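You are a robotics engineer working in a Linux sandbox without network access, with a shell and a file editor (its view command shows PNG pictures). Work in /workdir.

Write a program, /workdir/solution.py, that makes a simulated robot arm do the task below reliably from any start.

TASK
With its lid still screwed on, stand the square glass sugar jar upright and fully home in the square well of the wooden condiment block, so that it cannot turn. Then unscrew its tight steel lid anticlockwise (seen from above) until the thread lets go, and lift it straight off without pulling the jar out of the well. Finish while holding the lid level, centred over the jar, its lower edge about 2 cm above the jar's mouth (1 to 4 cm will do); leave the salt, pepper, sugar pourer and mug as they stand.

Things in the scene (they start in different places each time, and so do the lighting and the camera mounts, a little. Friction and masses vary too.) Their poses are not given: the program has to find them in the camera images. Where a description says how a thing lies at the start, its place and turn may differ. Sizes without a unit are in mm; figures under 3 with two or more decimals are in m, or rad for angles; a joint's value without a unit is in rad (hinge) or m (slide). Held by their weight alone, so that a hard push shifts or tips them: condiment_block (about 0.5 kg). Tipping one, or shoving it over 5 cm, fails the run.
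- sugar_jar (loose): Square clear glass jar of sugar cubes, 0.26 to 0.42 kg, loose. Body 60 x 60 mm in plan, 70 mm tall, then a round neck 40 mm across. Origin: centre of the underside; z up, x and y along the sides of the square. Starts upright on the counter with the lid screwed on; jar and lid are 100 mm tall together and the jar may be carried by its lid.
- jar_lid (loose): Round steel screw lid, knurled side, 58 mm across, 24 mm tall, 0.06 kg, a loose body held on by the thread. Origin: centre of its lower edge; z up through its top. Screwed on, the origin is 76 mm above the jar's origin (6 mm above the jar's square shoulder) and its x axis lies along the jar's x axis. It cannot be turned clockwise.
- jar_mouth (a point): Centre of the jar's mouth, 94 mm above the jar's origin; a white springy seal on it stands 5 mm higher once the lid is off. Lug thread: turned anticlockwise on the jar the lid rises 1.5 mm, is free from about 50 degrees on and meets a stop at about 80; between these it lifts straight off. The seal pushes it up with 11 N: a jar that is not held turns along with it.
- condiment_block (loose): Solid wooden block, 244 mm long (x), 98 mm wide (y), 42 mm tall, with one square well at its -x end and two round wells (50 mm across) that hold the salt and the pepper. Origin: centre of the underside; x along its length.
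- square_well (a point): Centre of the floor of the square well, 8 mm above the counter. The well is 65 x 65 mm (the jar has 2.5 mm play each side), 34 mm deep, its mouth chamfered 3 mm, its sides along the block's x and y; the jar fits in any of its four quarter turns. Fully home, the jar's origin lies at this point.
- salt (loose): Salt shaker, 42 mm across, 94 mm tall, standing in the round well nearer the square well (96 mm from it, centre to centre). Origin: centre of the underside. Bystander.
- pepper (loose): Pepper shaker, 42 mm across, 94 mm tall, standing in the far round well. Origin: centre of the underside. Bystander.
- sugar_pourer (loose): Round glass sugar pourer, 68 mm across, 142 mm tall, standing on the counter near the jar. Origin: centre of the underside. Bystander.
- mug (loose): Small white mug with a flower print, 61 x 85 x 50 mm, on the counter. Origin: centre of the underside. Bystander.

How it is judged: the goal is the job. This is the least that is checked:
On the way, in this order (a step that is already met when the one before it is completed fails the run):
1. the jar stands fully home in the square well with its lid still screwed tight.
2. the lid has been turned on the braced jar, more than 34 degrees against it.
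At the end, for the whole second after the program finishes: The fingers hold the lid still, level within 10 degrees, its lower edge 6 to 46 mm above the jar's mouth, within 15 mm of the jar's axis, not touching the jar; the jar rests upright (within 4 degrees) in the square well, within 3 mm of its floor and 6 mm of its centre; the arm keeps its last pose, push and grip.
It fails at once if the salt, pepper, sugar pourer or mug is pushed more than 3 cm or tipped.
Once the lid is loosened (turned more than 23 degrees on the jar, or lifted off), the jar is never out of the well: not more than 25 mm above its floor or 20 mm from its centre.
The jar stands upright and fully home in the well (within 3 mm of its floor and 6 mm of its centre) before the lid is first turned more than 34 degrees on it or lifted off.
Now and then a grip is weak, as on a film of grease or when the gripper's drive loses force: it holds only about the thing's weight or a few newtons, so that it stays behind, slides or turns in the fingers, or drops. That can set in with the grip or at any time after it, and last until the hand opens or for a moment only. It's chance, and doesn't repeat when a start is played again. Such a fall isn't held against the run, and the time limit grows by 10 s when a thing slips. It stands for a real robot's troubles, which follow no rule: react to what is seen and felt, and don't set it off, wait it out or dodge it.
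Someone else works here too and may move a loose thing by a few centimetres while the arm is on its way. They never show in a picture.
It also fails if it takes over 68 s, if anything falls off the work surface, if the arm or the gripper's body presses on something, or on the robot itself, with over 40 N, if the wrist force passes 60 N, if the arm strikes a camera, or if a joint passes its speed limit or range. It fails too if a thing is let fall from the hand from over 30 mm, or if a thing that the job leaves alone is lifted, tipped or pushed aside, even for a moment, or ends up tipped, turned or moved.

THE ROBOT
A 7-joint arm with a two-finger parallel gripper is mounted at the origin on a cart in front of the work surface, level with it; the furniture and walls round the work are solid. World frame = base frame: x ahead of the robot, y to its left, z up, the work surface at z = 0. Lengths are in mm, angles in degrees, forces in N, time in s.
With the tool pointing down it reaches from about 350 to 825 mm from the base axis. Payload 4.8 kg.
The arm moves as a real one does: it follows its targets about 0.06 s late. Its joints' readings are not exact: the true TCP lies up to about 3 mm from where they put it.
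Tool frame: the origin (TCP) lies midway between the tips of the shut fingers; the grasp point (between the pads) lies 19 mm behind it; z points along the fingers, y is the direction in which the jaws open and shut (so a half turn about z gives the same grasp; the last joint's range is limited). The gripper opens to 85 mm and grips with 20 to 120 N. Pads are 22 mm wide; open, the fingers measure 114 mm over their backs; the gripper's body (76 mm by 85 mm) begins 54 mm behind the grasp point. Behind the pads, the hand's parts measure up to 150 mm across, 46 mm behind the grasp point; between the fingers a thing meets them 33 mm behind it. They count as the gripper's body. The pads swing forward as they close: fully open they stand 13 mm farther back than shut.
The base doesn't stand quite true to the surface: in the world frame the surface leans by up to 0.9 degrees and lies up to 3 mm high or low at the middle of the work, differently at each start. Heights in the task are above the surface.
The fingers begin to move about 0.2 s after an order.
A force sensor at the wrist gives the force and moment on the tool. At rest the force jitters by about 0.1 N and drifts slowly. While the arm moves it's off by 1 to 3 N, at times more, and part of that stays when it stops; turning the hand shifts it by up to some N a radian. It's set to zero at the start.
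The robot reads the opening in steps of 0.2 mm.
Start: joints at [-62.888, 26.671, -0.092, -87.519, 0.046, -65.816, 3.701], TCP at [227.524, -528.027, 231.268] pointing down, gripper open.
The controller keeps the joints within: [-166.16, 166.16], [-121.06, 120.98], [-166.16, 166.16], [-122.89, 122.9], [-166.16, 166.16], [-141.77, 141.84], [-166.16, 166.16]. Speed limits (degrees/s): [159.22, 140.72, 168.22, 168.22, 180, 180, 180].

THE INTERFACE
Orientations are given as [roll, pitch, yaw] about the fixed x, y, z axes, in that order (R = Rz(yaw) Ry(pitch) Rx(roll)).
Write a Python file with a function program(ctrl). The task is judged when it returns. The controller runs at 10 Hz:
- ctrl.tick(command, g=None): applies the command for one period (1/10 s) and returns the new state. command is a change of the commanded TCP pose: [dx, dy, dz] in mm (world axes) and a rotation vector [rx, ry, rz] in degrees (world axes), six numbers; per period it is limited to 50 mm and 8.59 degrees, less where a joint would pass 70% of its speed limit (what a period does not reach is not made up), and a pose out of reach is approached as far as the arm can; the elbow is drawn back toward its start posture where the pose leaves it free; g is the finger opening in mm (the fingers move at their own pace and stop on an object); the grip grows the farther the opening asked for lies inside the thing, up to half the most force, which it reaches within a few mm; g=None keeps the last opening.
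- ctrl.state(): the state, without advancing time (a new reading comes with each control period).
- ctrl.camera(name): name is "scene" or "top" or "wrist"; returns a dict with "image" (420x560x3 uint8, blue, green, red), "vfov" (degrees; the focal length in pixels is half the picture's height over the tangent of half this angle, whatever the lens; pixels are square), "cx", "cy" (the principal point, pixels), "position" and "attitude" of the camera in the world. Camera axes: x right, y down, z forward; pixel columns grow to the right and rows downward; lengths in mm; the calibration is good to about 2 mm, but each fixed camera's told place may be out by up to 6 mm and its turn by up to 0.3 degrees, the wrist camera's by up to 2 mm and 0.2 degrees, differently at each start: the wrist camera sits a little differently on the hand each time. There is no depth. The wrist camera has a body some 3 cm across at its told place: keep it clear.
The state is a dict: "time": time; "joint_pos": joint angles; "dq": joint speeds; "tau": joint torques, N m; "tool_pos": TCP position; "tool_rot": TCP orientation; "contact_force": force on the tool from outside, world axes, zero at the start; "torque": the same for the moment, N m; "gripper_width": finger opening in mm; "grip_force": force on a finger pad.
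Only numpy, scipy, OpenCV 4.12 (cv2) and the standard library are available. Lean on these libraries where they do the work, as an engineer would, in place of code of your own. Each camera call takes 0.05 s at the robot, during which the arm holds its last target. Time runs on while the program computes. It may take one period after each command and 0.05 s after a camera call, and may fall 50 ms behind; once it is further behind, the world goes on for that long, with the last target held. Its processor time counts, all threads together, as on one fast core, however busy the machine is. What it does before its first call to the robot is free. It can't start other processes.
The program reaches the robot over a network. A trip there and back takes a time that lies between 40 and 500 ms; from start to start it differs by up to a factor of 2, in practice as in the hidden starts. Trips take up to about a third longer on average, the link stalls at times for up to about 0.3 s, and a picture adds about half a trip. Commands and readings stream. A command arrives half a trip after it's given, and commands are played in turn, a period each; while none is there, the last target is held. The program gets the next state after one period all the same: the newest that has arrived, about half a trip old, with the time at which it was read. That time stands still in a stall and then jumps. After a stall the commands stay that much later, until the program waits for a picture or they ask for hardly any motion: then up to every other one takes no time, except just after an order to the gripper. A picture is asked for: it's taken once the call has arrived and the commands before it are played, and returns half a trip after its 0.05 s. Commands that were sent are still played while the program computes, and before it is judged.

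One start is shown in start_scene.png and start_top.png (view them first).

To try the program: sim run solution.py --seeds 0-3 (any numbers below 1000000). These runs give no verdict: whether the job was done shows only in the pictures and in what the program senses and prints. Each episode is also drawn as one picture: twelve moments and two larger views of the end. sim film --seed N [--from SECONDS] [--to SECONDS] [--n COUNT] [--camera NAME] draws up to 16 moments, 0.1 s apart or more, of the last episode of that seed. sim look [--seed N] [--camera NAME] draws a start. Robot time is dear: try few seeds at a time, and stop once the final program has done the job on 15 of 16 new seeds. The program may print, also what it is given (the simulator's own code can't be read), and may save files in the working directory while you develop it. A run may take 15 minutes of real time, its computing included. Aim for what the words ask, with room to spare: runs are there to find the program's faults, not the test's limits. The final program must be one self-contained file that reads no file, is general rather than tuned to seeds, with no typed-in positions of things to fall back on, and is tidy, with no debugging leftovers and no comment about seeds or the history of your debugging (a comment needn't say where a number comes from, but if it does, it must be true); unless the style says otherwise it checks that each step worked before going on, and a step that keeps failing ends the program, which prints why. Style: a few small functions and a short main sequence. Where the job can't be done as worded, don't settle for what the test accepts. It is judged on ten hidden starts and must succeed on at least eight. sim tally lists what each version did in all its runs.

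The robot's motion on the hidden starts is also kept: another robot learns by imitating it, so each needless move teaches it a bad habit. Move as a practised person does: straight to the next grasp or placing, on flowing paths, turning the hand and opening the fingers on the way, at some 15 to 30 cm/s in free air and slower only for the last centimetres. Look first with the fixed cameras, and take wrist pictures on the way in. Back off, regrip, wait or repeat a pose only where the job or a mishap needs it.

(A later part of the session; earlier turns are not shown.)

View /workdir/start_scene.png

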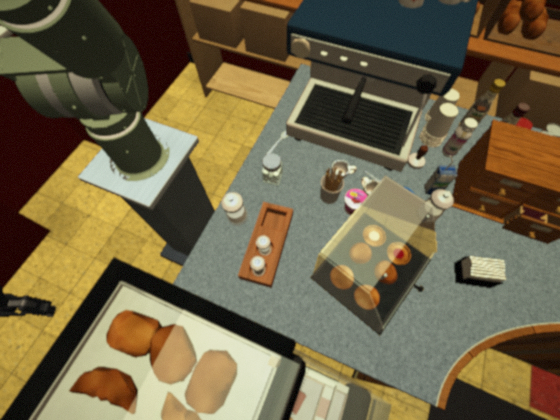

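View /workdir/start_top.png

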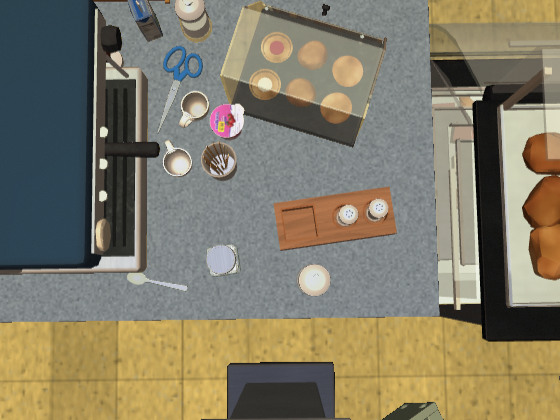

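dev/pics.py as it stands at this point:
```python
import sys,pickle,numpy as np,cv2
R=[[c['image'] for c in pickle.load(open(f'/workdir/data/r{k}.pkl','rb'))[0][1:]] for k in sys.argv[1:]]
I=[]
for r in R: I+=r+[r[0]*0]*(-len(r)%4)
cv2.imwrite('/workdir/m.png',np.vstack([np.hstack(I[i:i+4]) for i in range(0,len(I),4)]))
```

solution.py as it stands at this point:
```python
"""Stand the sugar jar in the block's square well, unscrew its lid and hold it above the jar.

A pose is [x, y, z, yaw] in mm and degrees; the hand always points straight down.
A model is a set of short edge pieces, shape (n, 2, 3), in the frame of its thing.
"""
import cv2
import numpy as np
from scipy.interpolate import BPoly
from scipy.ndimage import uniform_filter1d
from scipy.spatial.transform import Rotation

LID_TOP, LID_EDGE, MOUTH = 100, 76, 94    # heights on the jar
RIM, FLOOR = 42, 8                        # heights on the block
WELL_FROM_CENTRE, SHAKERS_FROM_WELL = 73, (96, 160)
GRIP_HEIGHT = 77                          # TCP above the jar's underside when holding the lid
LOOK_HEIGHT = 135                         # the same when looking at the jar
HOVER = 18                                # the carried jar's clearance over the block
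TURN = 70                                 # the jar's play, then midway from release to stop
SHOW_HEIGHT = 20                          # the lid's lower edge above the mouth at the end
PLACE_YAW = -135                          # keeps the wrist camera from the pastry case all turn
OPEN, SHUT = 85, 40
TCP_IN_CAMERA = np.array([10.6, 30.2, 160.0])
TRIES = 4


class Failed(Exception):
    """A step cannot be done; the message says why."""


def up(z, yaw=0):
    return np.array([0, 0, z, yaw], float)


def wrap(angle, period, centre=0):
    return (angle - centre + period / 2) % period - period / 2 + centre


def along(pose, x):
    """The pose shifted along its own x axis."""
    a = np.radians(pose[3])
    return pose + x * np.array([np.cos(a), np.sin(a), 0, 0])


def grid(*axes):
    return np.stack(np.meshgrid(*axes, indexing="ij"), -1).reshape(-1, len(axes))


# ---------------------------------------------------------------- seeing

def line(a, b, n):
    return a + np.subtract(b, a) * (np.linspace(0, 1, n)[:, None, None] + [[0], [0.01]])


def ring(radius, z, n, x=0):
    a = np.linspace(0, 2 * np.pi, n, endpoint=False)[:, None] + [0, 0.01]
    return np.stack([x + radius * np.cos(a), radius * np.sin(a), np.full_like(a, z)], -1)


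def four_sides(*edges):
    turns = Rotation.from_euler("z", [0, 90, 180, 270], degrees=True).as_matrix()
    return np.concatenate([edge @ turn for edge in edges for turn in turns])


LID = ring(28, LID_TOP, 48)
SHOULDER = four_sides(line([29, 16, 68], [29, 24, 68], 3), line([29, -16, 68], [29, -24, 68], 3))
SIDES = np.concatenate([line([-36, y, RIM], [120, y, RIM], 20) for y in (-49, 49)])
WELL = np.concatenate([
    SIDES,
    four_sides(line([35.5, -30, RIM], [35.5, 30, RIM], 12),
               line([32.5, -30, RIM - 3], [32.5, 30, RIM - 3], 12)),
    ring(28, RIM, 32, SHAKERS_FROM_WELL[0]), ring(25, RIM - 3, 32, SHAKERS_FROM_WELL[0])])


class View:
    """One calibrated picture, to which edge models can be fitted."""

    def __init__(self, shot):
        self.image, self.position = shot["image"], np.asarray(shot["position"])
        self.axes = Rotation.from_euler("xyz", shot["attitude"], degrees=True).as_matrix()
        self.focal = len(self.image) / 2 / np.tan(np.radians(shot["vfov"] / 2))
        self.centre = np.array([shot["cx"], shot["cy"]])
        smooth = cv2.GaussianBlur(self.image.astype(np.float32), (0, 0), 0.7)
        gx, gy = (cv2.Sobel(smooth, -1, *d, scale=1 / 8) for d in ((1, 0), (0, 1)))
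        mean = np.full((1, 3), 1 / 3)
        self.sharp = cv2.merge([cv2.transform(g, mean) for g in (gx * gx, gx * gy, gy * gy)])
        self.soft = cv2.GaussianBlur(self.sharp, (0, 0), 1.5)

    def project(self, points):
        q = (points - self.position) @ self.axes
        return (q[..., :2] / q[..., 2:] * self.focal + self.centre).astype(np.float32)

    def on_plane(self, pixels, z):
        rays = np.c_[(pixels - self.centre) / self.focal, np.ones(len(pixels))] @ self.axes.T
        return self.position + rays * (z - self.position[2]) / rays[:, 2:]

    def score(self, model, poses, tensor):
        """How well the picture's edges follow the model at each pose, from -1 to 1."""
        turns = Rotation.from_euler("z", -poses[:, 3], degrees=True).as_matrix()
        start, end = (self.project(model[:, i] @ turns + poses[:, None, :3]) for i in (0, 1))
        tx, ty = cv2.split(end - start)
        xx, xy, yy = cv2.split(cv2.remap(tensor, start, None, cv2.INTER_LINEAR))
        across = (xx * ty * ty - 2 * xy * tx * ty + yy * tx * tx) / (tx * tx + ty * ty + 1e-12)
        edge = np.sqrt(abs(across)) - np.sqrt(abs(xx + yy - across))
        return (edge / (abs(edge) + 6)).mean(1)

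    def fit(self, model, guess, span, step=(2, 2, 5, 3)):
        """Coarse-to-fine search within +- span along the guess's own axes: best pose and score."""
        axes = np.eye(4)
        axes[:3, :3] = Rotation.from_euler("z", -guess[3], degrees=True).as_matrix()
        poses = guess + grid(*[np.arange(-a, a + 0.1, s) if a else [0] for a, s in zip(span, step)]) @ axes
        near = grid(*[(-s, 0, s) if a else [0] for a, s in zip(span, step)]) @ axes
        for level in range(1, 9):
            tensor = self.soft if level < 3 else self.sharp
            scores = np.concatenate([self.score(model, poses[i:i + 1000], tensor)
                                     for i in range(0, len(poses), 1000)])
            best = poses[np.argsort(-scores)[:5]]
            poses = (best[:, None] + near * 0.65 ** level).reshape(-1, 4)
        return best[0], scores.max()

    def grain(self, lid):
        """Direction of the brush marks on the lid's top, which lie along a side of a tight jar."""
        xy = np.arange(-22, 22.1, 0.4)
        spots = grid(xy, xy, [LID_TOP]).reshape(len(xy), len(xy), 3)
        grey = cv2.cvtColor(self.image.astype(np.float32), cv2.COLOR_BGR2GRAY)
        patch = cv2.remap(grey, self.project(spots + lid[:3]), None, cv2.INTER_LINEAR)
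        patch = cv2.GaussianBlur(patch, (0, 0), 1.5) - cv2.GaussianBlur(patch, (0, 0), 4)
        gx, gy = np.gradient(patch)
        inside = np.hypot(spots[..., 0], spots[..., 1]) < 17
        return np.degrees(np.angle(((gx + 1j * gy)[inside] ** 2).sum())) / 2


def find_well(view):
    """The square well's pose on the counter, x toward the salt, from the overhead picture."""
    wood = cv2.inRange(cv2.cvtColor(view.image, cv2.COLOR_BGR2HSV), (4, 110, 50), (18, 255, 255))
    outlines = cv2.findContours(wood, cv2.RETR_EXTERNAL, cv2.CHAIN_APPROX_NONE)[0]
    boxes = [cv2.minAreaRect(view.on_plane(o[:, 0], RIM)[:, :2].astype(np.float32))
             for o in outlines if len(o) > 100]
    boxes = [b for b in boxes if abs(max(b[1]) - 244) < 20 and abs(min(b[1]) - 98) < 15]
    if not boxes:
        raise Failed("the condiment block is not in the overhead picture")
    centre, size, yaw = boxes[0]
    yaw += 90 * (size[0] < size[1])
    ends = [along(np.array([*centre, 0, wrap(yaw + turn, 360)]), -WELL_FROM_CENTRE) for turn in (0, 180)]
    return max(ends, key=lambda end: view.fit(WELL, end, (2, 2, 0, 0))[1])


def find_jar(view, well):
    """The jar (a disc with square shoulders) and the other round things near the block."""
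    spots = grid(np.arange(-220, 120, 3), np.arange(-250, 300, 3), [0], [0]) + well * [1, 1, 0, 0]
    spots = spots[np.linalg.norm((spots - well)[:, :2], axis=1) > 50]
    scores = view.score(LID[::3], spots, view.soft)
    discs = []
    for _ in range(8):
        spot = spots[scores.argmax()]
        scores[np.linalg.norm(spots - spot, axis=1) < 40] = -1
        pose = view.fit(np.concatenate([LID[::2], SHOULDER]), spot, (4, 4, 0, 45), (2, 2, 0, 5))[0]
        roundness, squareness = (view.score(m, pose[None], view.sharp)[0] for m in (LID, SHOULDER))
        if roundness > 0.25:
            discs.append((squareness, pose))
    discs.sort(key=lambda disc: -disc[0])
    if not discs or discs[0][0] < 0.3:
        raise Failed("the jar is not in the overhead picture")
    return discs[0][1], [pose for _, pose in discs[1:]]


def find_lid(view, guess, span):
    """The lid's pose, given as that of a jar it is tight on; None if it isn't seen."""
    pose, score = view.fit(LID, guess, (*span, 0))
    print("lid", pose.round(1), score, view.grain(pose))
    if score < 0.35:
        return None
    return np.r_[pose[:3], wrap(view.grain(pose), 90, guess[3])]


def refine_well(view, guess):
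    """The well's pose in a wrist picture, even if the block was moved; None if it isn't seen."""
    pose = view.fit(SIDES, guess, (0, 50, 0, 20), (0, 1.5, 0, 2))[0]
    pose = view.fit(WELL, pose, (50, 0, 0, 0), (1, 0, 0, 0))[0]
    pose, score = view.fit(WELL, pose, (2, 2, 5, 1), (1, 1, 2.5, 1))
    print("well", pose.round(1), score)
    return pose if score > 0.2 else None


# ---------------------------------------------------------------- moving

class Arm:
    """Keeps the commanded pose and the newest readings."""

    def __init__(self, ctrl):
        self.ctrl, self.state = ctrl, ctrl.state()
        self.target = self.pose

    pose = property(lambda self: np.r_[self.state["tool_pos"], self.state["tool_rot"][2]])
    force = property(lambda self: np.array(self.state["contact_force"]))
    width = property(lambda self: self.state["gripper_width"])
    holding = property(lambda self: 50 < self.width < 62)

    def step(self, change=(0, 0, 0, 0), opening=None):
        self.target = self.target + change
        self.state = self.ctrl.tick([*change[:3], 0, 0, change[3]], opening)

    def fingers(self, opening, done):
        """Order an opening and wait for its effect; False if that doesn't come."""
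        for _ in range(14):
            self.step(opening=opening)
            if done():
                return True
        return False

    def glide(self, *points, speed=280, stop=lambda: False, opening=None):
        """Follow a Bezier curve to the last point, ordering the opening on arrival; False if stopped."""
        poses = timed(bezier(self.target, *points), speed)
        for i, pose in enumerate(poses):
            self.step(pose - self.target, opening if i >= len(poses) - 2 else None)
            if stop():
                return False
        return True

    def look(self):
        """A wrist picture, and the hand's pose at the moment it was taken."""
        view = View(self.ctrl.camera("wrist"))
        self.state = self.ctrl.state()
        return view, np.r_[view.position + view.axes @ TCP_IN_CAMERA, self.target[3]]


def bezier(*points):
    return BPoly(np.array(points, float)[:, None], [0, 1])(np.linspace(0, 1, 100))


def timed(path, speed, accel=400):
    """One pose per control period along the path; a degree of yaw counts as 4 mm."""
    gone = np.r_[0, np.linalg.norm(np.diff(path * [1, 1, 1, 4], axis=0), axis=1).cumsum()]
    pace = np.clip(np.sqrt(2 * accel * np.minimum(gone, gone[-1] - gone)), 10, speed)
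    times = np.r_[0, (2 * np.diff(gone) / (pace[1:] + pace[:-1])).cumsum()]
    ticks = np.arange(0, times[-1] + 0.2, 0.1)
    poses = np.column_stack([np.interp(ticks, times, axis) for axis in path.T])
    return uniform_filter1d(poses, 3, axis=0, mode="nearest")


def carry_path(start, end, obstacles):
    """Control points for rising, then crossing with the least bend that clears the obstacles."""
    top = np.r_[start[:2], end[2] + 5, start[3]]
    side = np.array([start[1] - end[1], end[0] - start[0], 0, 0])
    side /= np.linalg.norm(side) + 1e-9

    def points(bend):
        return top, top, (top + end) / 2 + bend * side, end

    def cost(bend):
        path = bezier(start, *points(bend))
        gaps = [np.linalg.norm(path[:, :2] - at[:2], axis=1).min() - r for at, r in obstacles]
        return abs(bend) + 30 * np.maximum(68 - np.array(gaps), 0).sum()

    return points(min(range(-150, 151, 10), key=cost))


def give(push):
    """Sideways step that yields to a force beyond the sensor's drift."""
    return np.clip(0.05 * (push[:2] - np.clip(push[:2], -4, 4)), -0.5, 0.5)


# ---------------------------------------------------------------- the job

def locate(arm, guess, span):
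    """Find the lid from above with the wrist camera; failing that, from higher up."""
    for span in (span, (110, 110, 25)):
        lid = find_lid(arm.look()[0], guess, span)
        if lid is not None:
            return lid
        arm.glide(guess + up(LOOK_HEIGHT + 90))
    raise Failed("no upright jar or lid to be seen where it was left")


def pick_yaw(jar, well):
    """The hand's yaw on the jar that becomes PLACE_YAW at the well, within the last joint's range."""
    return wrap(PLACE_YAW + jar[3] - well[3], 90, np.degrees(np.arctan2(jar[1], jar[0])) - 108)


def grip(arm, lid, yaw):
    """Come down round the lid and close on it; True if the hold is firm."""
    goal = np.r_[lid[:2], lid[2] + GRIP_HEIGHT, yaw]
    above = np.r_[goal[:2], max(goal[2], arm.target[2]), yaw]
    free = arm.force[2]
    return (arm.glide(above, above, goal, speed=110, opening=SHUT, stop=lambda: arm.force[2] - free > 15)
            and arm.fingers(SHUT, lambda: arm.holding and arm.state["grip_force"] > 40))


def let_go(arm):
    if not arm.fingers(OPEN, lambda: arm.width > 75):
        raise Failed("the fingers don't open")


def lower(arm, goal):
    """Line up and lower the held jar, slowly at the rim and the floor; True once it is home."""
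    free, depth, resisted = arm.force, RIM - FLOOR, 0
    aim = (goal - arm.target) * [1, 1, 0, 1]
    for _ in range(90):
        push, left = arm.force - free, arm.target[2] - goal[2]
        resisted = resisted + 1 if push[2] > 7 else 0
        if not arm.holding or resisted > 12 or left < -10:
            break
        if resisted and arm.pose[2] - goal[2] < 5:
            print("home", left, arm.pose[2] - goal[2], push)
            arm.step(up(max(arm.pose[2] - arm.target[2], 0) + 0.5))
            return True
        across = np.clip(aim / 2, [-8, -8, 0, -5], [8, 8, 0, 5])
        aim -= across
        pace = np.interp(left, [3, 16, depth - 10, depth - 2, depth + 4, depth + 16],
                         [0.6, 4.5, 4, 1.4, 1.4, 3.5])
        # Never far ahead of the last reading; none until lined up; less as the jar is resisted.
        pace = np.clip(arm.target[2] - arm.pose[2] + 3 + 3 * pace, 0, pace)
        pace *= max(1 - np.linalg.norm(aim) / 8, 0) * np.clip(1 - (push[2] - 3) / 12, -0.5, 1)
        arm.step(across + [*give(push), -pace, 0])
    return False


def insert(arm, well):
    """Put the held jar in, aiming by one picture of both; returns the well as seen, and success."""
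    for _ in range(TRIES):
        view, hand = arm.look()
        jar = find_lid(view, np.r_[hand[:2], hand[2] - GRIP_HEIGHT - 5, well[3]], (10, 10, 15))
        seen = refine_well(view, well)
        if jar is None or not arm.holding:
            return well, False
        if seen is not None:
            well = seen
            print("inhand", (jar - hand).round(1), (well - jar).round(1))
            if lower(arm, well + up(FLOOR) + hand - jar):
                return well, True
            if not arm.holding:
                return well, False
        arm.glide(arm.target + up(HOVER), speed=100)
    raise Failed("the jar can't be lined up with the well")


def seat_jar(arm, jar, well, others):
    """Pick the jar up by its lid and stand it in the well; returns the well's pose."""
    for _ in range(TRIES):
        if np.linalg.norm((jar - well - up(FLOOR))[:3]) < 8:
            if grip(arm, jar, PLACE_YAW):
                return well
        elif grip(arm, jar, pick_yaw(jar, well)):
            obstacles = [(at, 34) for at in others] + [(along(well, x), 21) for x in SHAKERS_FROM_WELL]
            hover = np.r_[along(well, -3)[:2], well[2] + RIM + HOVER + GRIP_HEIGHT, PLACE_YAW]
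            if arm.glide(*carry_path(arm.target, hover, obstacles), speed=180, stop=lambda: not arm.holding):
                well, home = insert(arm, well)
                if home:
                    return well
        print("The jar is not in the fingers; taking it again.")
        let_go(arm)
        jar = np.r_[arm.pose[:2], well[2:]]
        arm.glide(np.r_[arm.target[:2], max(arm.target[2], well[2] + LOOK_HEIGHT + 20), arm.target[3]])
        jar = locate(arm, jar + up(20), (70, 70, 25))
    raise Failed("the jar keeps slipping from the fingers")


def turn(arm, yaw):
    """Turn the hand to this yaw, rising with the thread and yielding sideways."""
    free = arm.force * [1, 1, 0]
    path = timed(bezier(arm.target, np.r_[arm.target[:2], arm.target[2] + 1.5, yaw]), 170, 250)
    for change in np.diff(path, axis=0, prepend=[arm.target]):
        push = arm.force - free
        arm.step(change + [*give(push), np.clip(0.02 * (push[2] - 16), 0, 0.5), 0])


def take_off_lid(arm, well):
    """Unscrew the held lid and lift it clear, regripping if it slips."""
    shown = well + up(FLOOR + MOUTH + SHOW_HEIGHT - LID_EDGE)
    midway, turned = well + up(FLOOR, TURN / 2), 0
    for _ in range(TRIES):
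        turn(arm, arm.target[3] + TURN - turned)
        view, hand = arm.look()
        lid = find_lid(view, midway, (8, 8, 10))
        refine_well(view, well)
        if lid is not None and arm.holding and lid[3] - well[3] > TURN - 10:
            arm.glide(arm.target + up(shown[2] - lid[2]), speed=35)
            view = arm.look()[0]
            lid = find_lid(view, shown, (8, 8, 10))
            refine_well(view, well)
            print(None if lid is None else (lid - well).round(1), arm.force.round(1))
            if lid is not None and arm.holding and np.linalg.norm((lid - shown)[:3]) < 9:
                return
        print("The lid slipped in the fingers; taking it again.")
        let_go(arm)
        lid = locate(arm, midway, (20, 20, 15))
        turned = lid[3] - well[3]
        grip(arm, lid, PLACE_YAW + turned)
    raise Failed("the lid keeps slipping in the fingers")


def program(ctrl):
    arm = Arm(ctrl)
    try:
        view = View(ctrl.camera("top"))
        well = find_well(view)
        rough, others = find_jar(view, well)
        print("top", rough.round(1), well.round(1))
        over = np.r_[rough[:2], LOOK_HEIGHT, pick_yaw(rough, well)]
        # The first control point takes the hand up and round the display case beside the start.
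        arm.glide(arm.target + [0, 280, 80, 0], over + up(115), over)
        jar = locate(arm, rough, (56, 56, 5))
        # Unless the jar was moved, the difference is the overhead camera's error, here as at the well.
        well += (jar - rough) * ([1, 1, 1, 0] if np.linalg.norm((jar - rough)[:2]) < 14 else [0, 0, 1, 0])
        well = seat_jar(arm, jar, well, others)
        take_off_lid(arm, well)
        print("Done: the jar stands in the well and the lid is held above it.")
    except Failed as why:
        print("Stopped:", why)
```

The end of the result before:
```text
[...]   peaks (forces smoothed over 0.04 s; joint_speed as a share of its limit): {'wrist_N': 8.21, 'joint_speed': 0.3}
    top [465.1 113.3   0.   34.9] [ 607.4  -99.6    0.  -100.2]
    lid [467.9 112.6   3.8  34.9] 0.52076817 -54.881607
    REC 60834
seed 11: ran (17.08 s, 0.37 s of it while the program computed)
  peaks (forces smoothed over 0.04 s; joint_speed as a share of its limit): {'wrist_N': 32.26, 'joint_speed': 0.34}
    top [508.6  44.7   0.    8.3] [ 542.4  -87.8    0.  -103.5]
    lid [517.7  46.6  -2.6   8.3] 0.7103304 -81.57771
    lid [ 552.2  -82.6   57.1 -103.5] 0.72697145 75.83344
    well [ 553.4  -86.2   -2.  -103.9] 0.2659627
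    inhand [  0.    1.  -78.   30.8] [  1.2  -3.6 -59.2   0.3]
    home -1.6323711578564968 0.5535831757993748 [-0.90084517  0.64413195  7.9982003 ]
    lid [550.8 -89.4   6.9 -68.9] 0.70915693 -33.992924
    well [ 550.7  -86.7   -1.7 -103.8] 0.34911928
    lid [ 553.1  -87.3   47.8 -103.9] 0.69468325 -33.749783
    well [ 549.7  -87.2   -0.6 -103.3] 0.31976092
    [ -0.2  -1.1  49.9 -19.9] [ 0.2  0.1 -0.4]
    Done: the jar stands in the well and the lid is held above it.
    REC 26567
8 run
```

```bash
cd /workdir; python3 dev/pics.py 48111 43500 71231; ls -t pics | head -9; sim film --seed 10 --from 4.5 --to 6.1 --n 4 --camera top; sim film --seed 4 --from 4.5 --to 7 --n 6 --camera top; ls data | grep r60834;  python3 - <<'E'
import pickle,numpy as np
np.set_printoptions(precision=1,suppress=True,linewidth=200)
for k in (60834,71231,74383,48111):
  try: p,l=pickle.load(open(f'/workdir/data/r{k}.pkl','rb'))
  except Exception as e: print(e);continue
  print(k)
  for c,g,s in l[30:62:2]: print(round(s['time'],1),c,s['tool_pos'],s['joint_pos'],s['tau'])
E
```

View /workdir/m.png

```text
film_32_11.png
film_32_10.png
film_32_9.png
film_32_8.png
film_32_7.png
film_32_6.png
film_32_5.png
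film_32_4.png
film_24_5.png
picture: /workdir/pics/part_0_10.png
picture: /workdir/pics/part_1_4.png
r60834.pkl
60834
3.4 [461.2 107.3 158.1 -89.5] [435.2  73.7 196.3] [   2.4   11.1   13.9 -115.3   -3.1  -54.   105.9] [19.3  0.1  4.2 47.8 -9.1  6.4  0.8]
3.6 [464.8 112.9 140.4 -89.9] [451.6 103.8 167.4] [   6.1   15.9   13.6 -113.9   -4.4  -50.9  111.2] [ 13.6 -54.8 -26.5  40.9  -8.5   6.2   0.7]
3.8 [465.1 113.3 135.2 -89.9] [459.4 111.5 146.3] [   8.2   19.    12.2 -113.4   -5.1  -48.4  113. ] [ 14.7 -67.3 -16.7  45.6  -7.8   5.7   0.7]
4.4 [465.7 113.2 134.6 -89.9] [466.2 112.1 137.3] [  10.5   20.7    9.5 -112.5   -4.8  -46.9  112.6] [  5.1 -20.9   2.6  40.8   6.6   5.7  -0.7]
4.6 [467.4 112.8 126.  -89.7] [465.5 113.3 135.7] [  10.7   20.9    9.3 -112.4   -4.5  -46.9  112.2] [ 29.8   1.8 -28.3  48.    6.4   7.   -0.7]
4.8 [467.8 112.6 106.1 -89.7] [468.9 112.4 128.7] [  11.6   22.     8.  -112.1   -4.2  -45.9  111.6] [ 24.5  16.8 -16.5  34.7   6.7   7.1  -0.7]
5.0 [467.9 112.6  87.8 -89.7] [473.7 114.1 109.1] [  12.6   24.4    6.7 -112.2   -4.1  -43.1  111.4] [ 21.3 -22.8 -17.6 -12.2   6.9   6.1  -0.7]
5.2 [467.9 112.6  81.2 -89.7] [468.2 112.4  87.3] [  13.5   26.7    5.7 -112.9   -3.8  -40.8  111.2] [ 20.5 -77.9 -17.2   3.1   7.    5.4  -0.7]
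5.4 [467.9 112.6  80.8 -89.7] [466.7 111.9  80.1] [  14.2   27.5    4.8 -113.1   -3.4  -39.8  110.8] [ 21.3 -67.6 -18.    7.9   7.    5.5  -0.7]
5.6 [467.9 112.6  80.8 -89.7] [465.1 111.3  80.4] [  14.8   27.5    4.  -113.1   -2.9  -39.8  110.3] [ 21.4 -52.6 -18.2  35.4   6.9   5.   -0.7]
5.8 [467.9 112.6  81.8 -89.7] [465.7 111.5  81.7] [  15.4   27.5    3.3 -112.8   -2.4  -39.8  109.8] [ 21.2 -25.8 -18.3  44.8   6.6   3.2  -0.7]
71231
3.5 [ 441.7   98.3  179.2 -130.6] [411.9  56.7 211. ] [   2.1    7.4   12.1 -117.3   -1.7  -55.4  139.5] [29.4 27.4  9.6 52.1 -9.3  6.4  1. ]
3.6 [ 451.3  114.6  155.1 -133.4] [431.   92.1 187.3] [   6.4   12.1   12.1 -115.6   -2.9  -52.7  149.7] [ 23.2  -9.8 -22.9  47.   -9.    6.4   0.9]
3.9 [ 453.9  119.   139.2 -134.2] [442.3 112.9 161.4] [   9.6   16.2   11.1 -114.6   -3.7  -49.8  155.6] [ 18.3 -47.8 -18.   42.3  -8.6   6.3   0.8]
4.0 [ 454.1  119.4  135.  -134.3] [446.2 117.1 149.1] [  10.8   18.    10.2 -114.4   -4.   -48.2  157.1] [ 15.2 -46.5 -17.2  48.7  -8.5   6.    0.7]
4.8 [ 456.1  117.4  133.1 -134.2] [454.9 118.1 136.6] [  12.7   20.2    8.1 -113.5   -4.   -46.4  157.3] [ 16.9 -25.3  -4.6  43.3   6.4   5.3  -0.7]
5.0 [ 458.5  115.   119.  -134.1] [455.8 117.9 135.3] [  13.2   20.6    7.3 -113.2   -3.5  -46.4  156.6] [ 17.5  -5.  -16.1  44.2   6.5   6.3  -0.7]
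5.2 [ 458.8  114.7   97.8 -134. ] [460.5 115.4 125.7] [  13.7   21.9    6.2 -112.9   -3.3  -44.9  155.8] [ 24.8  18.3 -17.5  26.4   6.6   6.5  -0.7]
5.4 [ 458.8  114.6   83.7 -134. ] [464.2 115.9 104.3] [  14.5   24.5    5.1 -113.1   -3.1  -42.1  155.5] [ 22.8 -34.6 -17.6 -12.    6.9   6.3  -0.7]
5.6 [ 458.8  114.6   80.9 -134. ] [458.  114.2  83.9] [  15.2   26.6    4.2 -113.9   -2.9  -39.9  155.2] [ 21.7 -77.  -17.8   2.7   6.9   6.1  -0.7]
5.8 [ 458.8  114.6   80.9 -134. ] [457.6 113.9  80.3] [  15.9   27.1    3.4 -114.    -2.4  -39.2  154.8] [ 21.9 -63.2 -18.1  11.9   7.    5.7  -0.7]
6.0 [ 458.8  114.6   80.9 -134. ] [456.  113.3  80.7] [  16.4   27.1    2.7 -113.9   -1.9  -39.2  154.3] [ 22.1 -46.9 -18.1  38.9   7.1   4.5  -0.7]
6.2 [ 458.8  114.6   81.9 -134. ] [456.4 113.4  81.7] [  16.9   27.1    2.  -113.8   -1.5  -39.2  153.9] [ 21.8 -24.3 -18.4  46.    6.6   2.8  -0.7]
6.4 [ 458.9  114.5   92.  -134. ] [459.  114.3  82. ] [  17.4   27.3    1.4 -113.3   -1.   -39.2  153.5] [ 21.9 -46.3 -18.7  42.6   6.8  -3.2  -0.7]
6.6 [ 462.5  110.9  115.9 -134.1] [456.9 113.5  85.2] [  17.8   27.3    0.9 -112.8   -0.6  -40.4  153.1] [  21.8 -163.3  -19.1   47.6    6.7   -6.2   -0.7]
6.8 [ 479.7   93.6  136.1 -134.1] [458.6 112.2 107.1] [  18.    25.4    0.4 -111.5   -0.2  -43.5  152.4] [ -18.7 -116.9  -18.4   55.7    6.5   -6.6   -0.7]
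7.0 [ 504.5   68.6  141.8 -134.3] [475.1 103.4 137.1] [  16.7   23.5    0.  -108.7    0.   -47.3  150.2] [-52.9   8.1 -19.1  59.    6.3  -6.4  -0.8]
74383
3.4 [447.6 117.9 147.8 -93.5] [431.6 100.1 179.1] [   6.    12.6   13.9 -116.4   -3.7  -51.4  114.4] [ 15.3 -26.6 -20.8  42.7  -8.6   6.5   0.5]
3.6 [448.9 120.1 136.1 -93.6] [441.1 118.  148.8] [   9.    17.1   12.7 -115.8   -4.7  -47.9  117.9] [ 10.3 -74.9 -18.9  47.9  -8.3   5.5   0.5]
4.1 [449.7 119.6 135.  -93.8] [449.7 118.3 136.9] [  11.1   19.2   10.3 -115.    -4.9  -46.1  117.9] [  3.4 -37.5   5.6  43.1   5.    5.8  -0.7]
4.3 [453.9 116.7 127.2 -94.4] [450.5 119.8 137.1] [  11.4   19.3   10.  -114.8   -4.6  -46.1  117.6] [ 27.   16.2 -30.9  50.4   6.3   5.6  -0.7]
4.5 [455.8 115.5 105.5 -94.7] [456.2 116.4 130.5] [  12.2   20.6    8.3 -114.    -4.2  -45.2  117.4] [ 24.1  34.6 -13.8  35.5   6.6   7.3  -0.7]
4.8 [455.9 115.4  85.9 -94.8] [461.1 116.5 106.7] [  13.2   23.6    6.9 -114.    -4.1  -42.2  117.3] [ 23.6 -35.  -17.1 -10.8   6.9   6.2  -0.7]
4.9 [455.9 115.4  79.7 -94.8] [456.4 115.4  84.5] [  14.1   26.     5.8 -114.7   -3.9  -39.7  117.1] [ 18.  -97.  -15.1   2.9   6.9   5.1  -0.7]
5.1 [455.9 115.4  79.5 -94.8] [454.9 114.8  79. ] [  14.8   26.6    4.9 -114.9   -3.5  -38.8  116.7] [ 21.4 -62.3 -17.6  10.2   7.    5.5  -0.7]
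5.3 [455.9 115.4  79.5 -94.8] [453.  114.   79.4] [  15.5   26.6    4.  -114.9   -2.9  -38.8  116.1] [ 21.7 -43.5 -17.9  40.4   6.9   4.6  -0.7]
5.5 [455.9 115.4  79.5 -94.8] [454.8 114.5  80.8] [  16.1   26.7    3.3 -114.6   -2.4  -38.8  115.7] [ 21.5 -20.9 -17.9  42.2   6.9   2.4  -0.7]
5.7 [455.9 115.4  80.7 -94.8] [456.7 115.1  80.6] [  16.6   27.     2.6 -114.1   -1.9  -38.8  115.2] [ 21.4 -34.4 -17.4  39.6   7.    0.4  -0.7]
5.9 [456.1 115.2  92.9 -94.7] [457.1 115.2  80.9] [  17.2   27.1    2.  -113.9   -1.4  -38.8  114.8] [ 21.3 -62.5 -17.1  43.6   7.2  -6.2  -0.7]
6.1 [461.3 109.8 119.7 -94.2] [453.  114.   86.7] [  17.6   26.8    1.4 -113.3   -0.9  -40.5  114.3] [  15.1 -197.3  -19.    54.7    6.4   -7.3   -0.8]
6.3 [479.3  90.2 137.1 -92.2] [459.2 112.2 117.3] [  17.5   24.1    1.  -111.4   -0.6  -44.6  112.5] [-63.1 -44.6 -16.6  58.6   6.   -6.1  -1.1]
6.5 [501.6  64.4 141.  -89.6] [480.1  95.3 141.6] [  14.8   23.1    1.  -108.4   -0.5  -47.9  107.7] [-39.8  24.7 -10.4  52.6   5.2  -5.3  -0.9]
6.7 [523.   37.5 141.7 -87. ] [502.   68.2 146.8] [  11.2   24.2    1.  -105.6   -0.5  -49.5  102. ] [-28.  -11.5  10.2  53.8   1.1  -5.9  -0.8]
48111
3.4 [ 441.4   80.7  160.4 -123.1] [421.3  58.6 190. ] [   2.9   10.4   11.5 -117.4   -2.4  -52.5  135.6] [ 17.5  -7.3 -10.   44.9  -8.7   6.5   0.5]
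3.6 [ 445.2   86.8  141.8 -124.1] [433.5  81.2 163. ] [   6.2   14.6   10.8 -116.6   -3.2  -49.3  141.7] [ 12.2 -52.8 -21.3  40.9  -8.4   6.    0.4]
3.8 [ 445.6   87.4  135.4 -124.2] [441.2  86.4 142.8] [   8.1   17.5    9.2 -116.3   -3.7  -46.6  143.6] [ 16.2 -67.1 -16.2  44.3  -8.    5.2   0.5]
4.3 [ 446.1   87.6  134.9 -124. ] [446.4  86.  136.9] [   9.8   18.8    7.2 -115.6   -3.5  -45.6  143.3] [  6.2 -26.2   1.4  41.1   6.7   5.7  -0.7]
4.5 [ 448.2   88.2  127.6 -123.2] [446.5  87.6 136.4] [  10.    19.     7.  -115.4   -3.2  -45.6  142.8] [ 27.8   7.8 -25.4  46.7   6.3   6.5  -0.8]
4.8 [ 449.    88.5  108.  -122.9] [450.1  88.  129.5] [  10.9   20.1    5.9 -115.1   -2.9  -44.6  141.8] [ 23.2  26.2 -16.8  32.2   6.7   7.2  -0.7]
4.9 [ 449.    88.5   89.6 -122.9] [455.   89.8 110.9] [  11.8   22.5    4.9 -115.1   -2.8  -42.   141.4] [ 22.1 -20.7 -18.6 -13.2   6.9   6.1  -0.7]
5.1 [ 449.    88.5   82.9 -122.9] [449.2  88.2  88.9] [  12.6   24.9    3.9 -115.9   -2.6  -39.5  141.1] [ 22.2 -73.3 -18.7   1.8   7.    5.4  -0.7]
5.3 [ 449.    88.5   82.6 -122.9] [448.2  87.8  82.3] [  13.3   25.7    3.1 -116.1   -2.1  -38.5  140.7] [ 21.3 -60.4 -18.1   6.9   7.    5.3  -0.7]
5.5 [ 449.    88.5   82.6 -122.9] [446.6  87.3  82.6] [  13.9   25.7    2.3 -116.1   -1.6  -38.4  140.2] [ 21.6 -41.3 -18.5  31.6   6.9   4.9  -0.7]
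5.8 [ 449.    88.5   83.5 -122.9] [446.6  87.3  83.4] [  14.5   25.7    1.6 -115.9   -1.2  -38.4  139.8] [ 21.5 -22.1 -18.2  42.    6.9   3.3  -0.7]
5.9 [ 449.1   88.4   93.6 -122.9] [448.7  88.   83.7] [  14.9   25.9    1.1 -115.5   -0.7  -38.4  139.4] [ 21.6 -57.6 -19.1  43.8   6.8  -5.3  -0.7]
6.2 [ 452.2   85.7  118.  -123.2] [446.5  87.3  89.3] [  15.4   25.7    0.4 -114.8   -0.3  -40.   139. ] [  20.  -186.4  -19.8   50.3    6.6   -7.5   -0.7]
6.3 [ 468.7   70.6  138.9 -124.6] [450.3  85.8 115.7] [  15.6   23.3   -0.2 -113.3    0.1  -43.7  138.4] [-33.3 -65.6 -19.4  61.3   6.6  -6.7  -0.8]
6.5 [ 492.9   46.4  144.2 -126.7] [468.2  76.5 142.9] [  14.4   22.    -0.8 -110.1    0.4  -47.4  137.3] [-47.4  29.6 -19.8  56.7   6.4  -5.5  -0.8]
6.8 [ 516.2   20.4  144.7 -128.8] [495.1  50.9 151.8] [  11.2   23.5   -1.4 -106.1    0.7  -49.6  135.7] [-28.    0.3 -17.5  53.4   6.5  -6.   -0.7]
```

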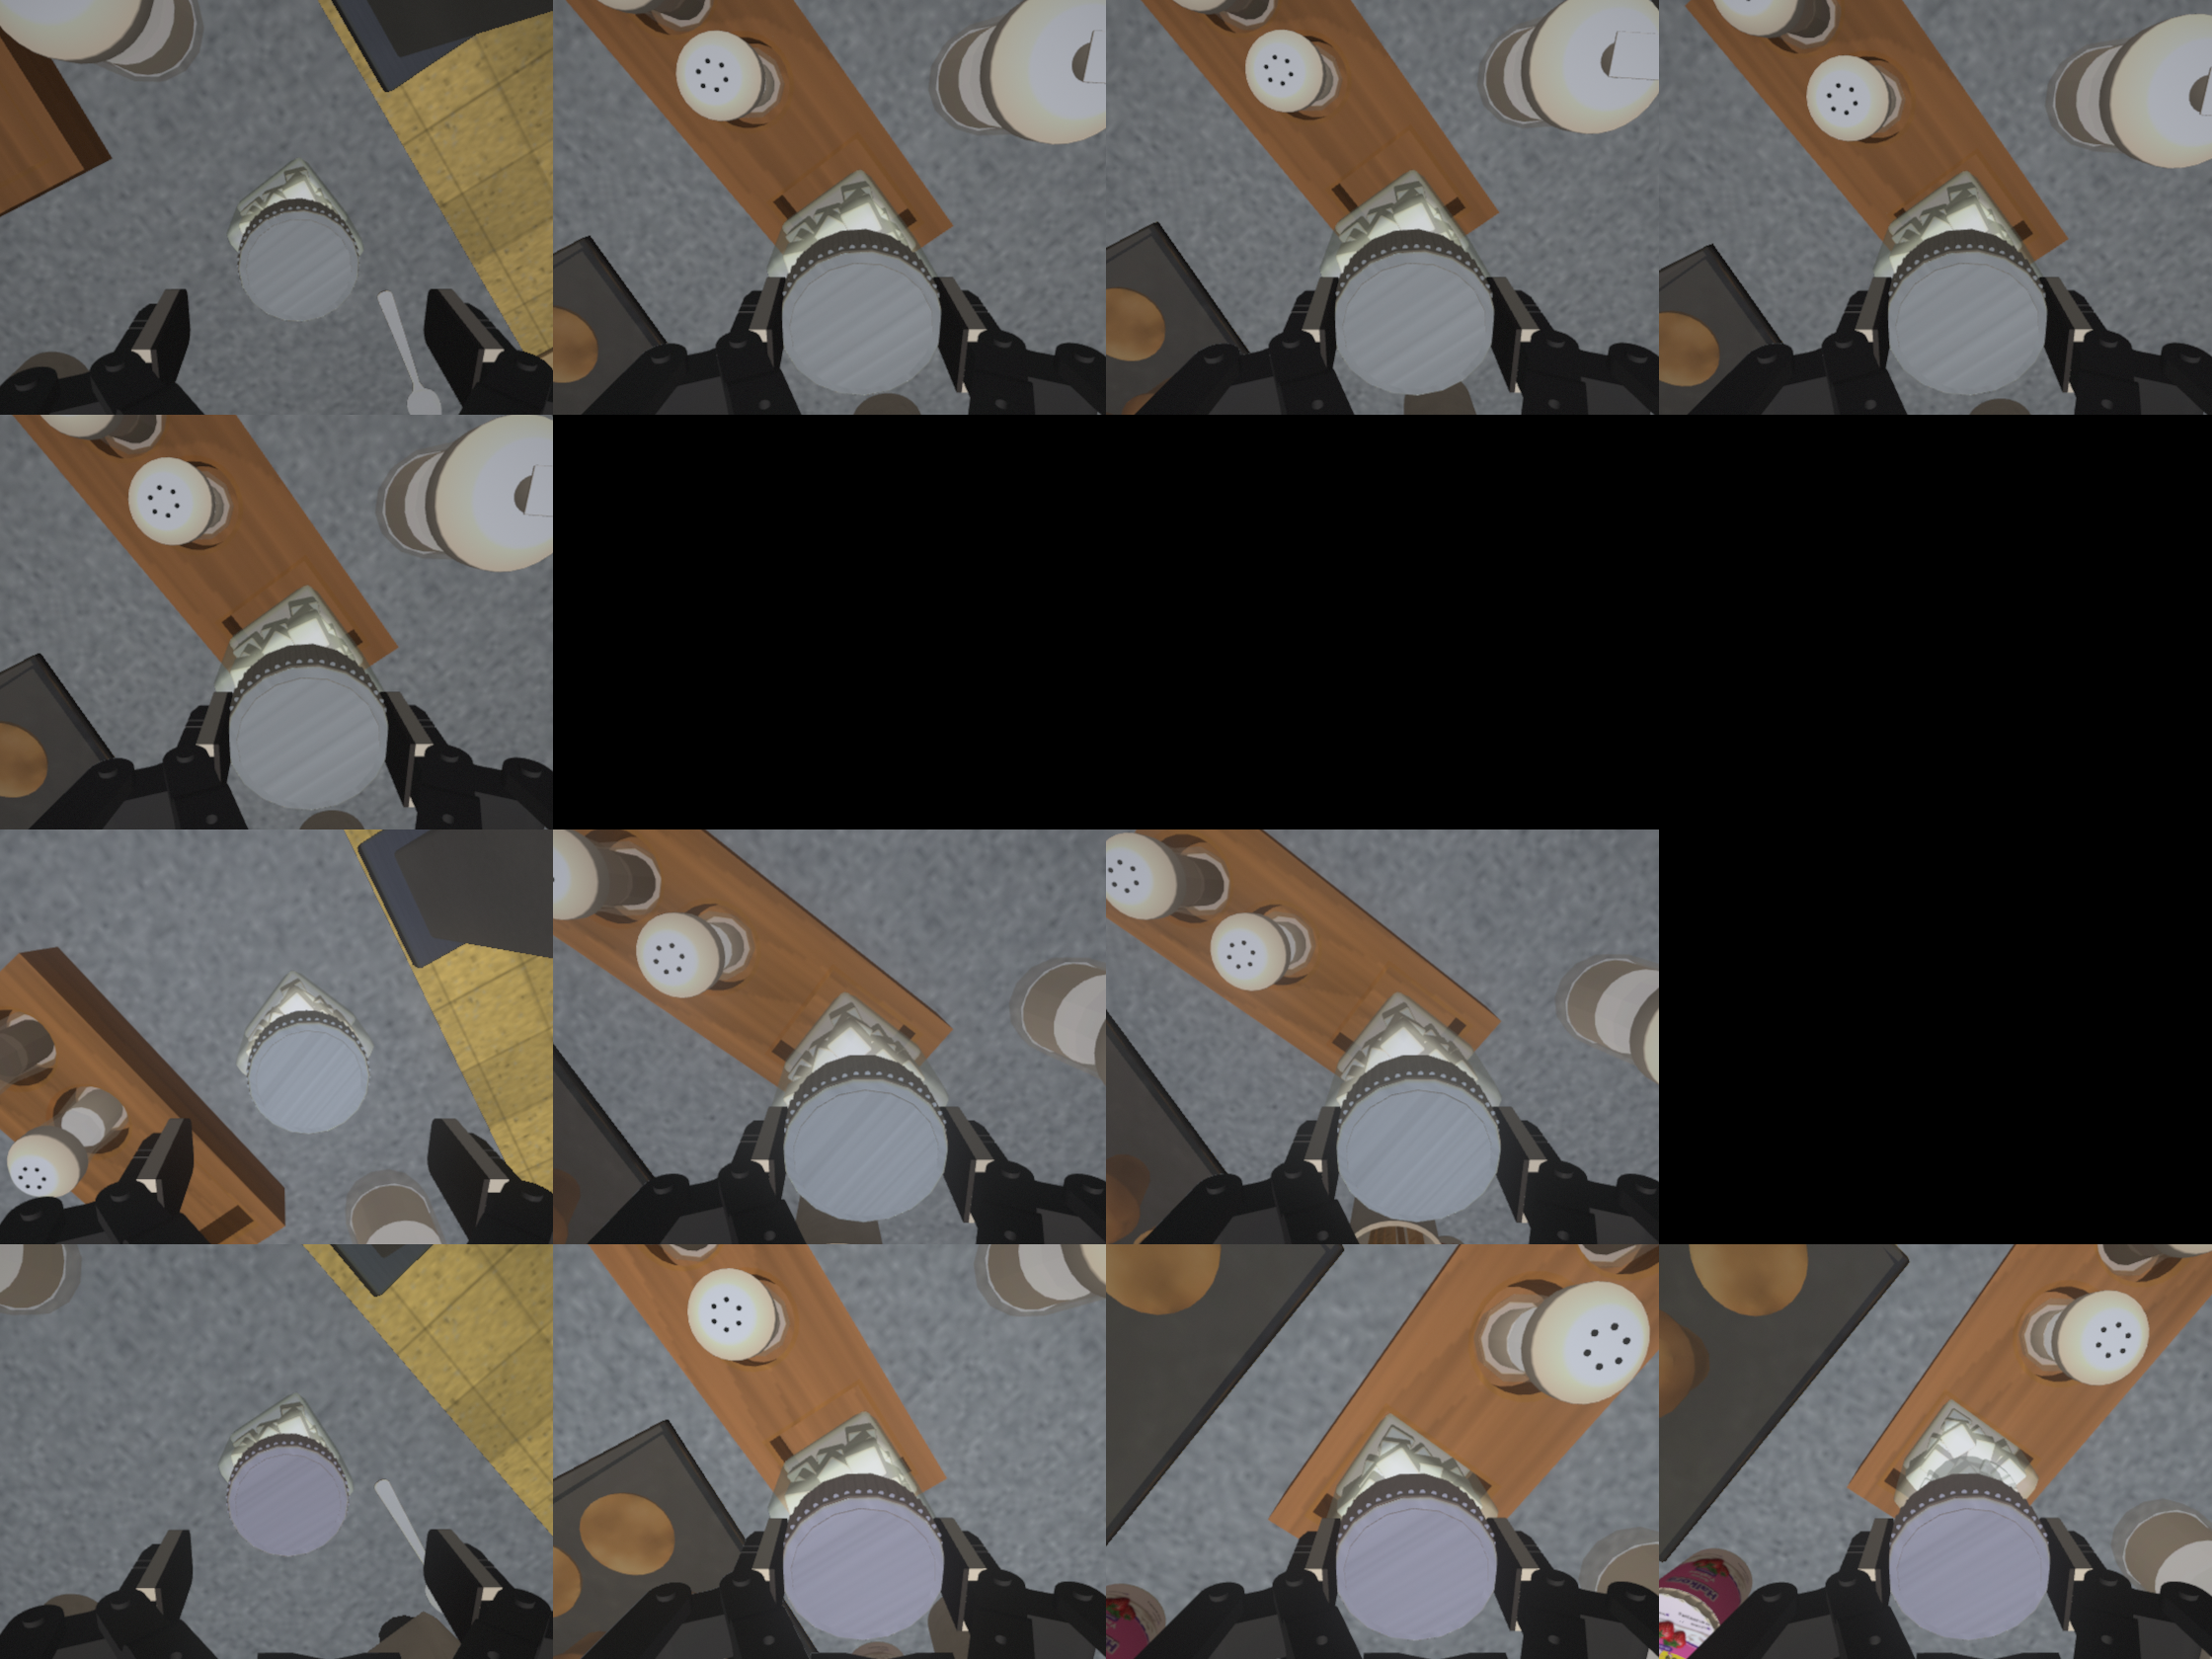

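View /workdir/pics/part_0_10.png

View /workdir/pics/film_32_10.png

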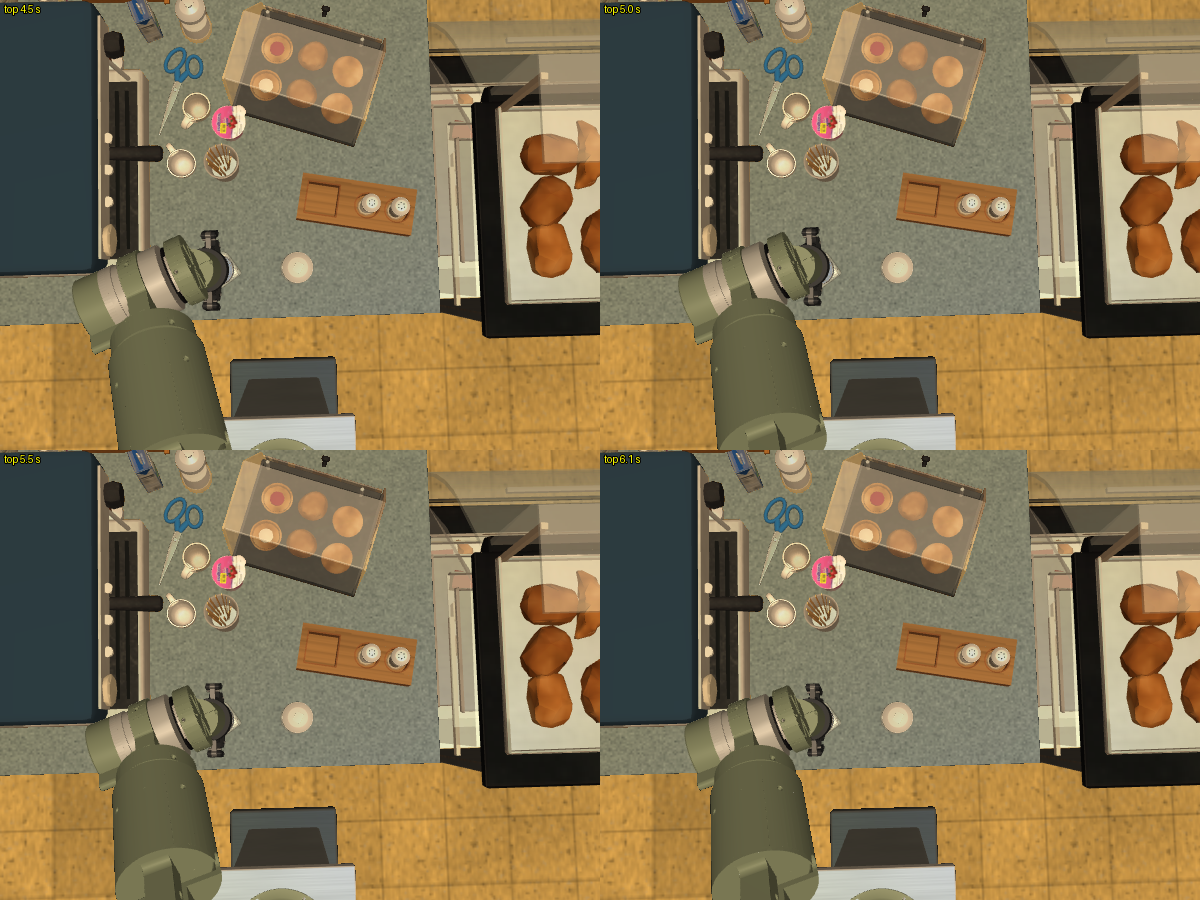

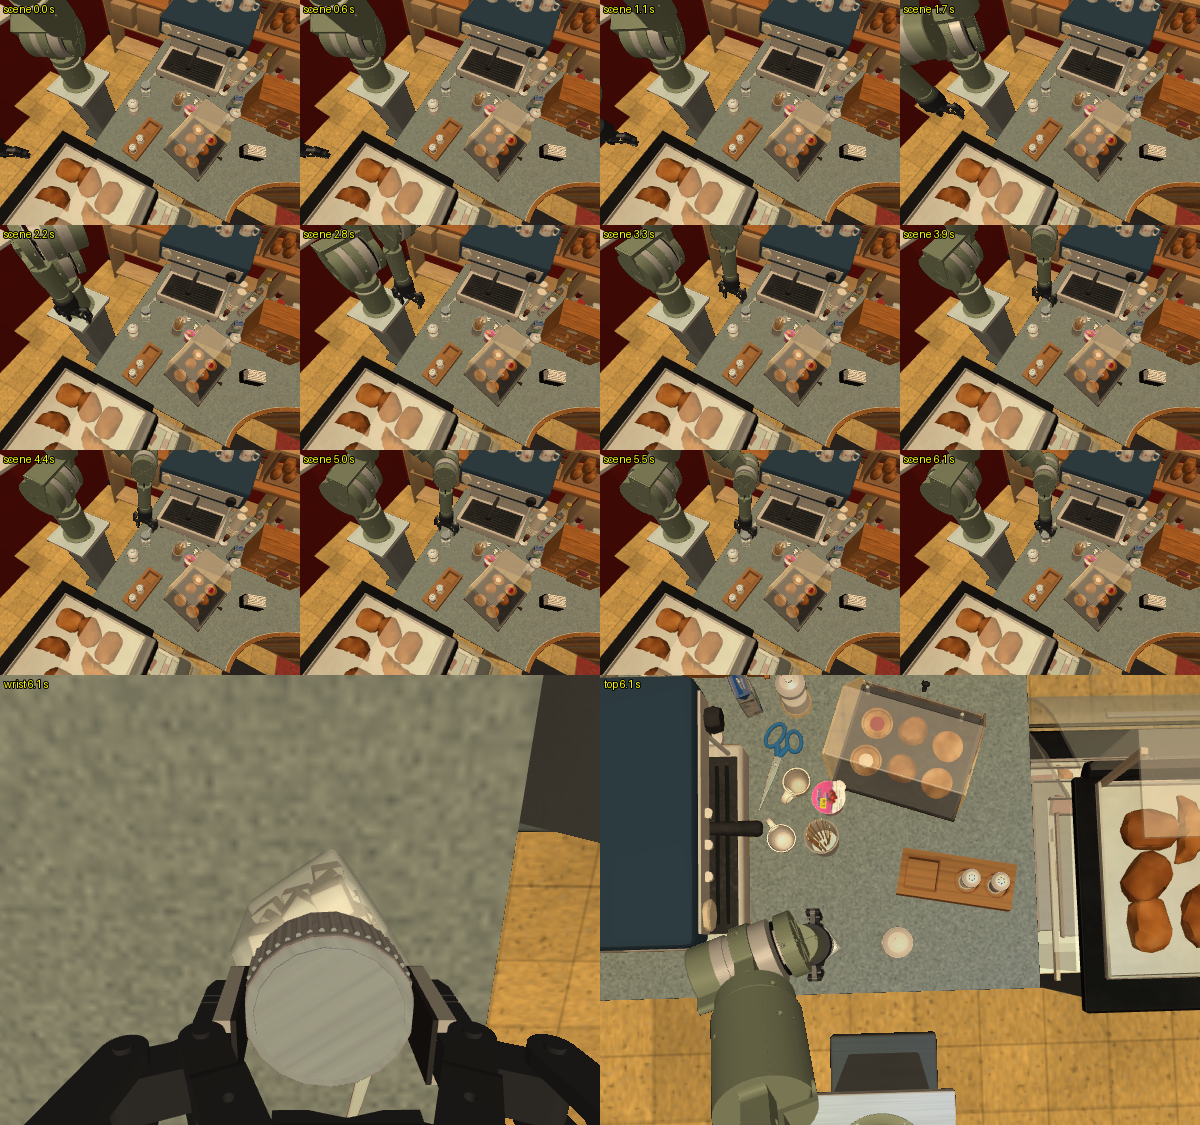

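```bash
cd /workdir; python3 - <<'E'
s=open('solution.py').read()
a=s.index("SIDES = ");b=s.index("class View")
s=s[:a]+'''HULL = np.concatenate([four_sides(line([30, 30, 0], [30, 30, 70], 2)), ring(30, LID_TOP, 16)])[:, 0]
SIDES = np.concatenate([line([-47, y, z], [120, y, z], n) for y in (-49, 49) for z, n in ((RIM, 24), (0, 8))])
WELL = np.concatenate([
    SIDES, line([-49, -47, RIM], [-49, 47, RIM], 48),
    four_sides(*[line([x, -30, z], [x, 30, z], 8) for x, z in ((35.5, RIM), (32.5, RIM - 3), (32.5, FLOOR))]),
    *[ring(25, z, 24, SHAKERS_FROM_WELL[0]) for z in (RIM - 3, FLOOR)]])


'''+s[b:]
s=s.replace('''    def score(self''','''    def ignore(self, jar):
        """Blank out the edges of the jar, so that they can't pass for the well's."""
        points = Rotation.from_euler("z", jar[3], degrees=True).apply(HULL) + jar[:3]
        outline = cv2.convexHull(self.project(points).astype(np.int32))
        for tensor in (self.sharp, self.soft):
            cv2.fillConvexPoly(tensor, outline, 0)
            cv2.polylines(tensor, [outline], True, 0, 5)

    def score(self''')
open('solution.py','w').write(s)
E
cat > dev/t7.py <<'E'
import sys,pickle,time,glob,io,contextlib;sys.path.insert(0,'/workdir')
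import solution as S
from solution import *
S.print=lambda *a:None
np.set_printoptions(precision=1,suppress=True,linewidth=200)
rng=np.random.default_rng(0)
for f in sorted(glob.glob('/workdir/data/r*.pkl')):
    p,l=pickle.load(open(f,'rb'));w=find_well(View(p[0]))
    for c in p[2:5]:
        if c['name']!='wrist' or c['cmd'][2]<133 or np.linalg.norm((c['cmd']-w)[:2])>25: continue
        v=View(c);j=find_lid(v,np.r_[c['cmd'][:2],c['cmd'][2]-77,w[3]],(10,10,15))
        if j is None: continue
        v.ignore(j);w[2]=p[2]['cmd'][2]-137
        r=[refine_well(v,w+np.r_[rng.uniform(-30,30,2),rng.uniform(-3,3),rng.uniform(-10,10)]*(i>0)) for i in range(6)]
        ok=[x for x in r if x is not None]
        if not ok: print(f[-10:],'none');continue
        q=ok[0];xs=np.arange(-50,51);sc=v.score(WELL,np.array([along(q,x) for x in xs]),v.sharp)
        print(f[-10:],round(c['cmd'][3]),q-w,len(ok),np.ptp(ok,axis=0),'peak %.2f other %.2f med %.2f'%(sc[50],sc[abs(xs)>4].max(),np.median(sc)))
E
sed -i 's/score > 0.2 else/score > 0.1 else/' solution.py; OMP_NUM_THREADS=1 python3 dev/t7.py
```

```text
r26567.pkl -135 [10.7  1.9  0.3 -0.1] 6 [0.1 0.  0.1 0.1] peak 0.19 other 0.14 med 0.09
r32794.pkl -135 [ 1.4 -1.3 -1.6  0.1] 6 [0.1 0.1 0.2 0. ] peak 0.21 other 0.16 med 0.12
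r37638.pkl -88 [ 2.3  4.6  2.1 -0.4] 6 [0.  0.1 0.2 0. ] peak 0.20 other 0.16 med 0.09
r39655.pkl -102 [-2.4 -0.6  0.8 -0.3] 6 [0.1 0.  0.3 0. ] peak 0.19 other 0.14 med 0.09
r39993.pkl -135 [ 3.6  3.6 -1.6 -0.1] 6 [0.1 0.1 0.1 0. ] peak 0.24 other 0.17 med 0.13
r43500.pkl -135 [-3.9 -1.7 -2.9  0.1] 6 [0.1 0.2 0.3 0. ] peak 0.20 other 0.15 med 0.12
r43500.pkl -135 [-4.5 -1.7 -2.5  0.3] 6 [0.  0.1 0.1 0. ] peak 0.21 other 0.15 med 0.11
r48111.pkl -135 [ 3.1  0.1 -3.6 -0.2] 6 [0.  0.8 1.4 0.2] peak 0.21 other 0.15 med 0.11
r48111.pkl -135 [ 3.3 -0.1 -3.2 -0.2] 6 [0.  0.  0.1 0. ] peak 0.22 other 0.16 med 0.12
r48111.pkl -135 [ 3.2  0.1 -3.4 -0.1] 6 [0.  0.1 0.3 0. ] peak 0.21 other 0.15 med 0.11
r55426.pkl -135 [ 2.5  1.1 -2.4 -0.3] 6 [0.  0.1 0.1 0.1] peak 0.23 other 0.16 med 0.12
r57711.pkl -104 [-1.   0.5  1.  -0.1] 6 [0.1 0.2 0.6 0.1] peak 0.20 other 0.15 med 0.10
r71231.pkl -135 [ 7.5 -5.2 -2.3  0.4] 6 [0.1 0.1 0.1 0. ] peak 0.19 other 0.15 med 0.11
r74383.pkl -77 [ 7.6 -7.5 -0.7 -0.5] 6 [0.  0.  0.1 0. ] peak 0.17 other 0.13 med 0.11
```

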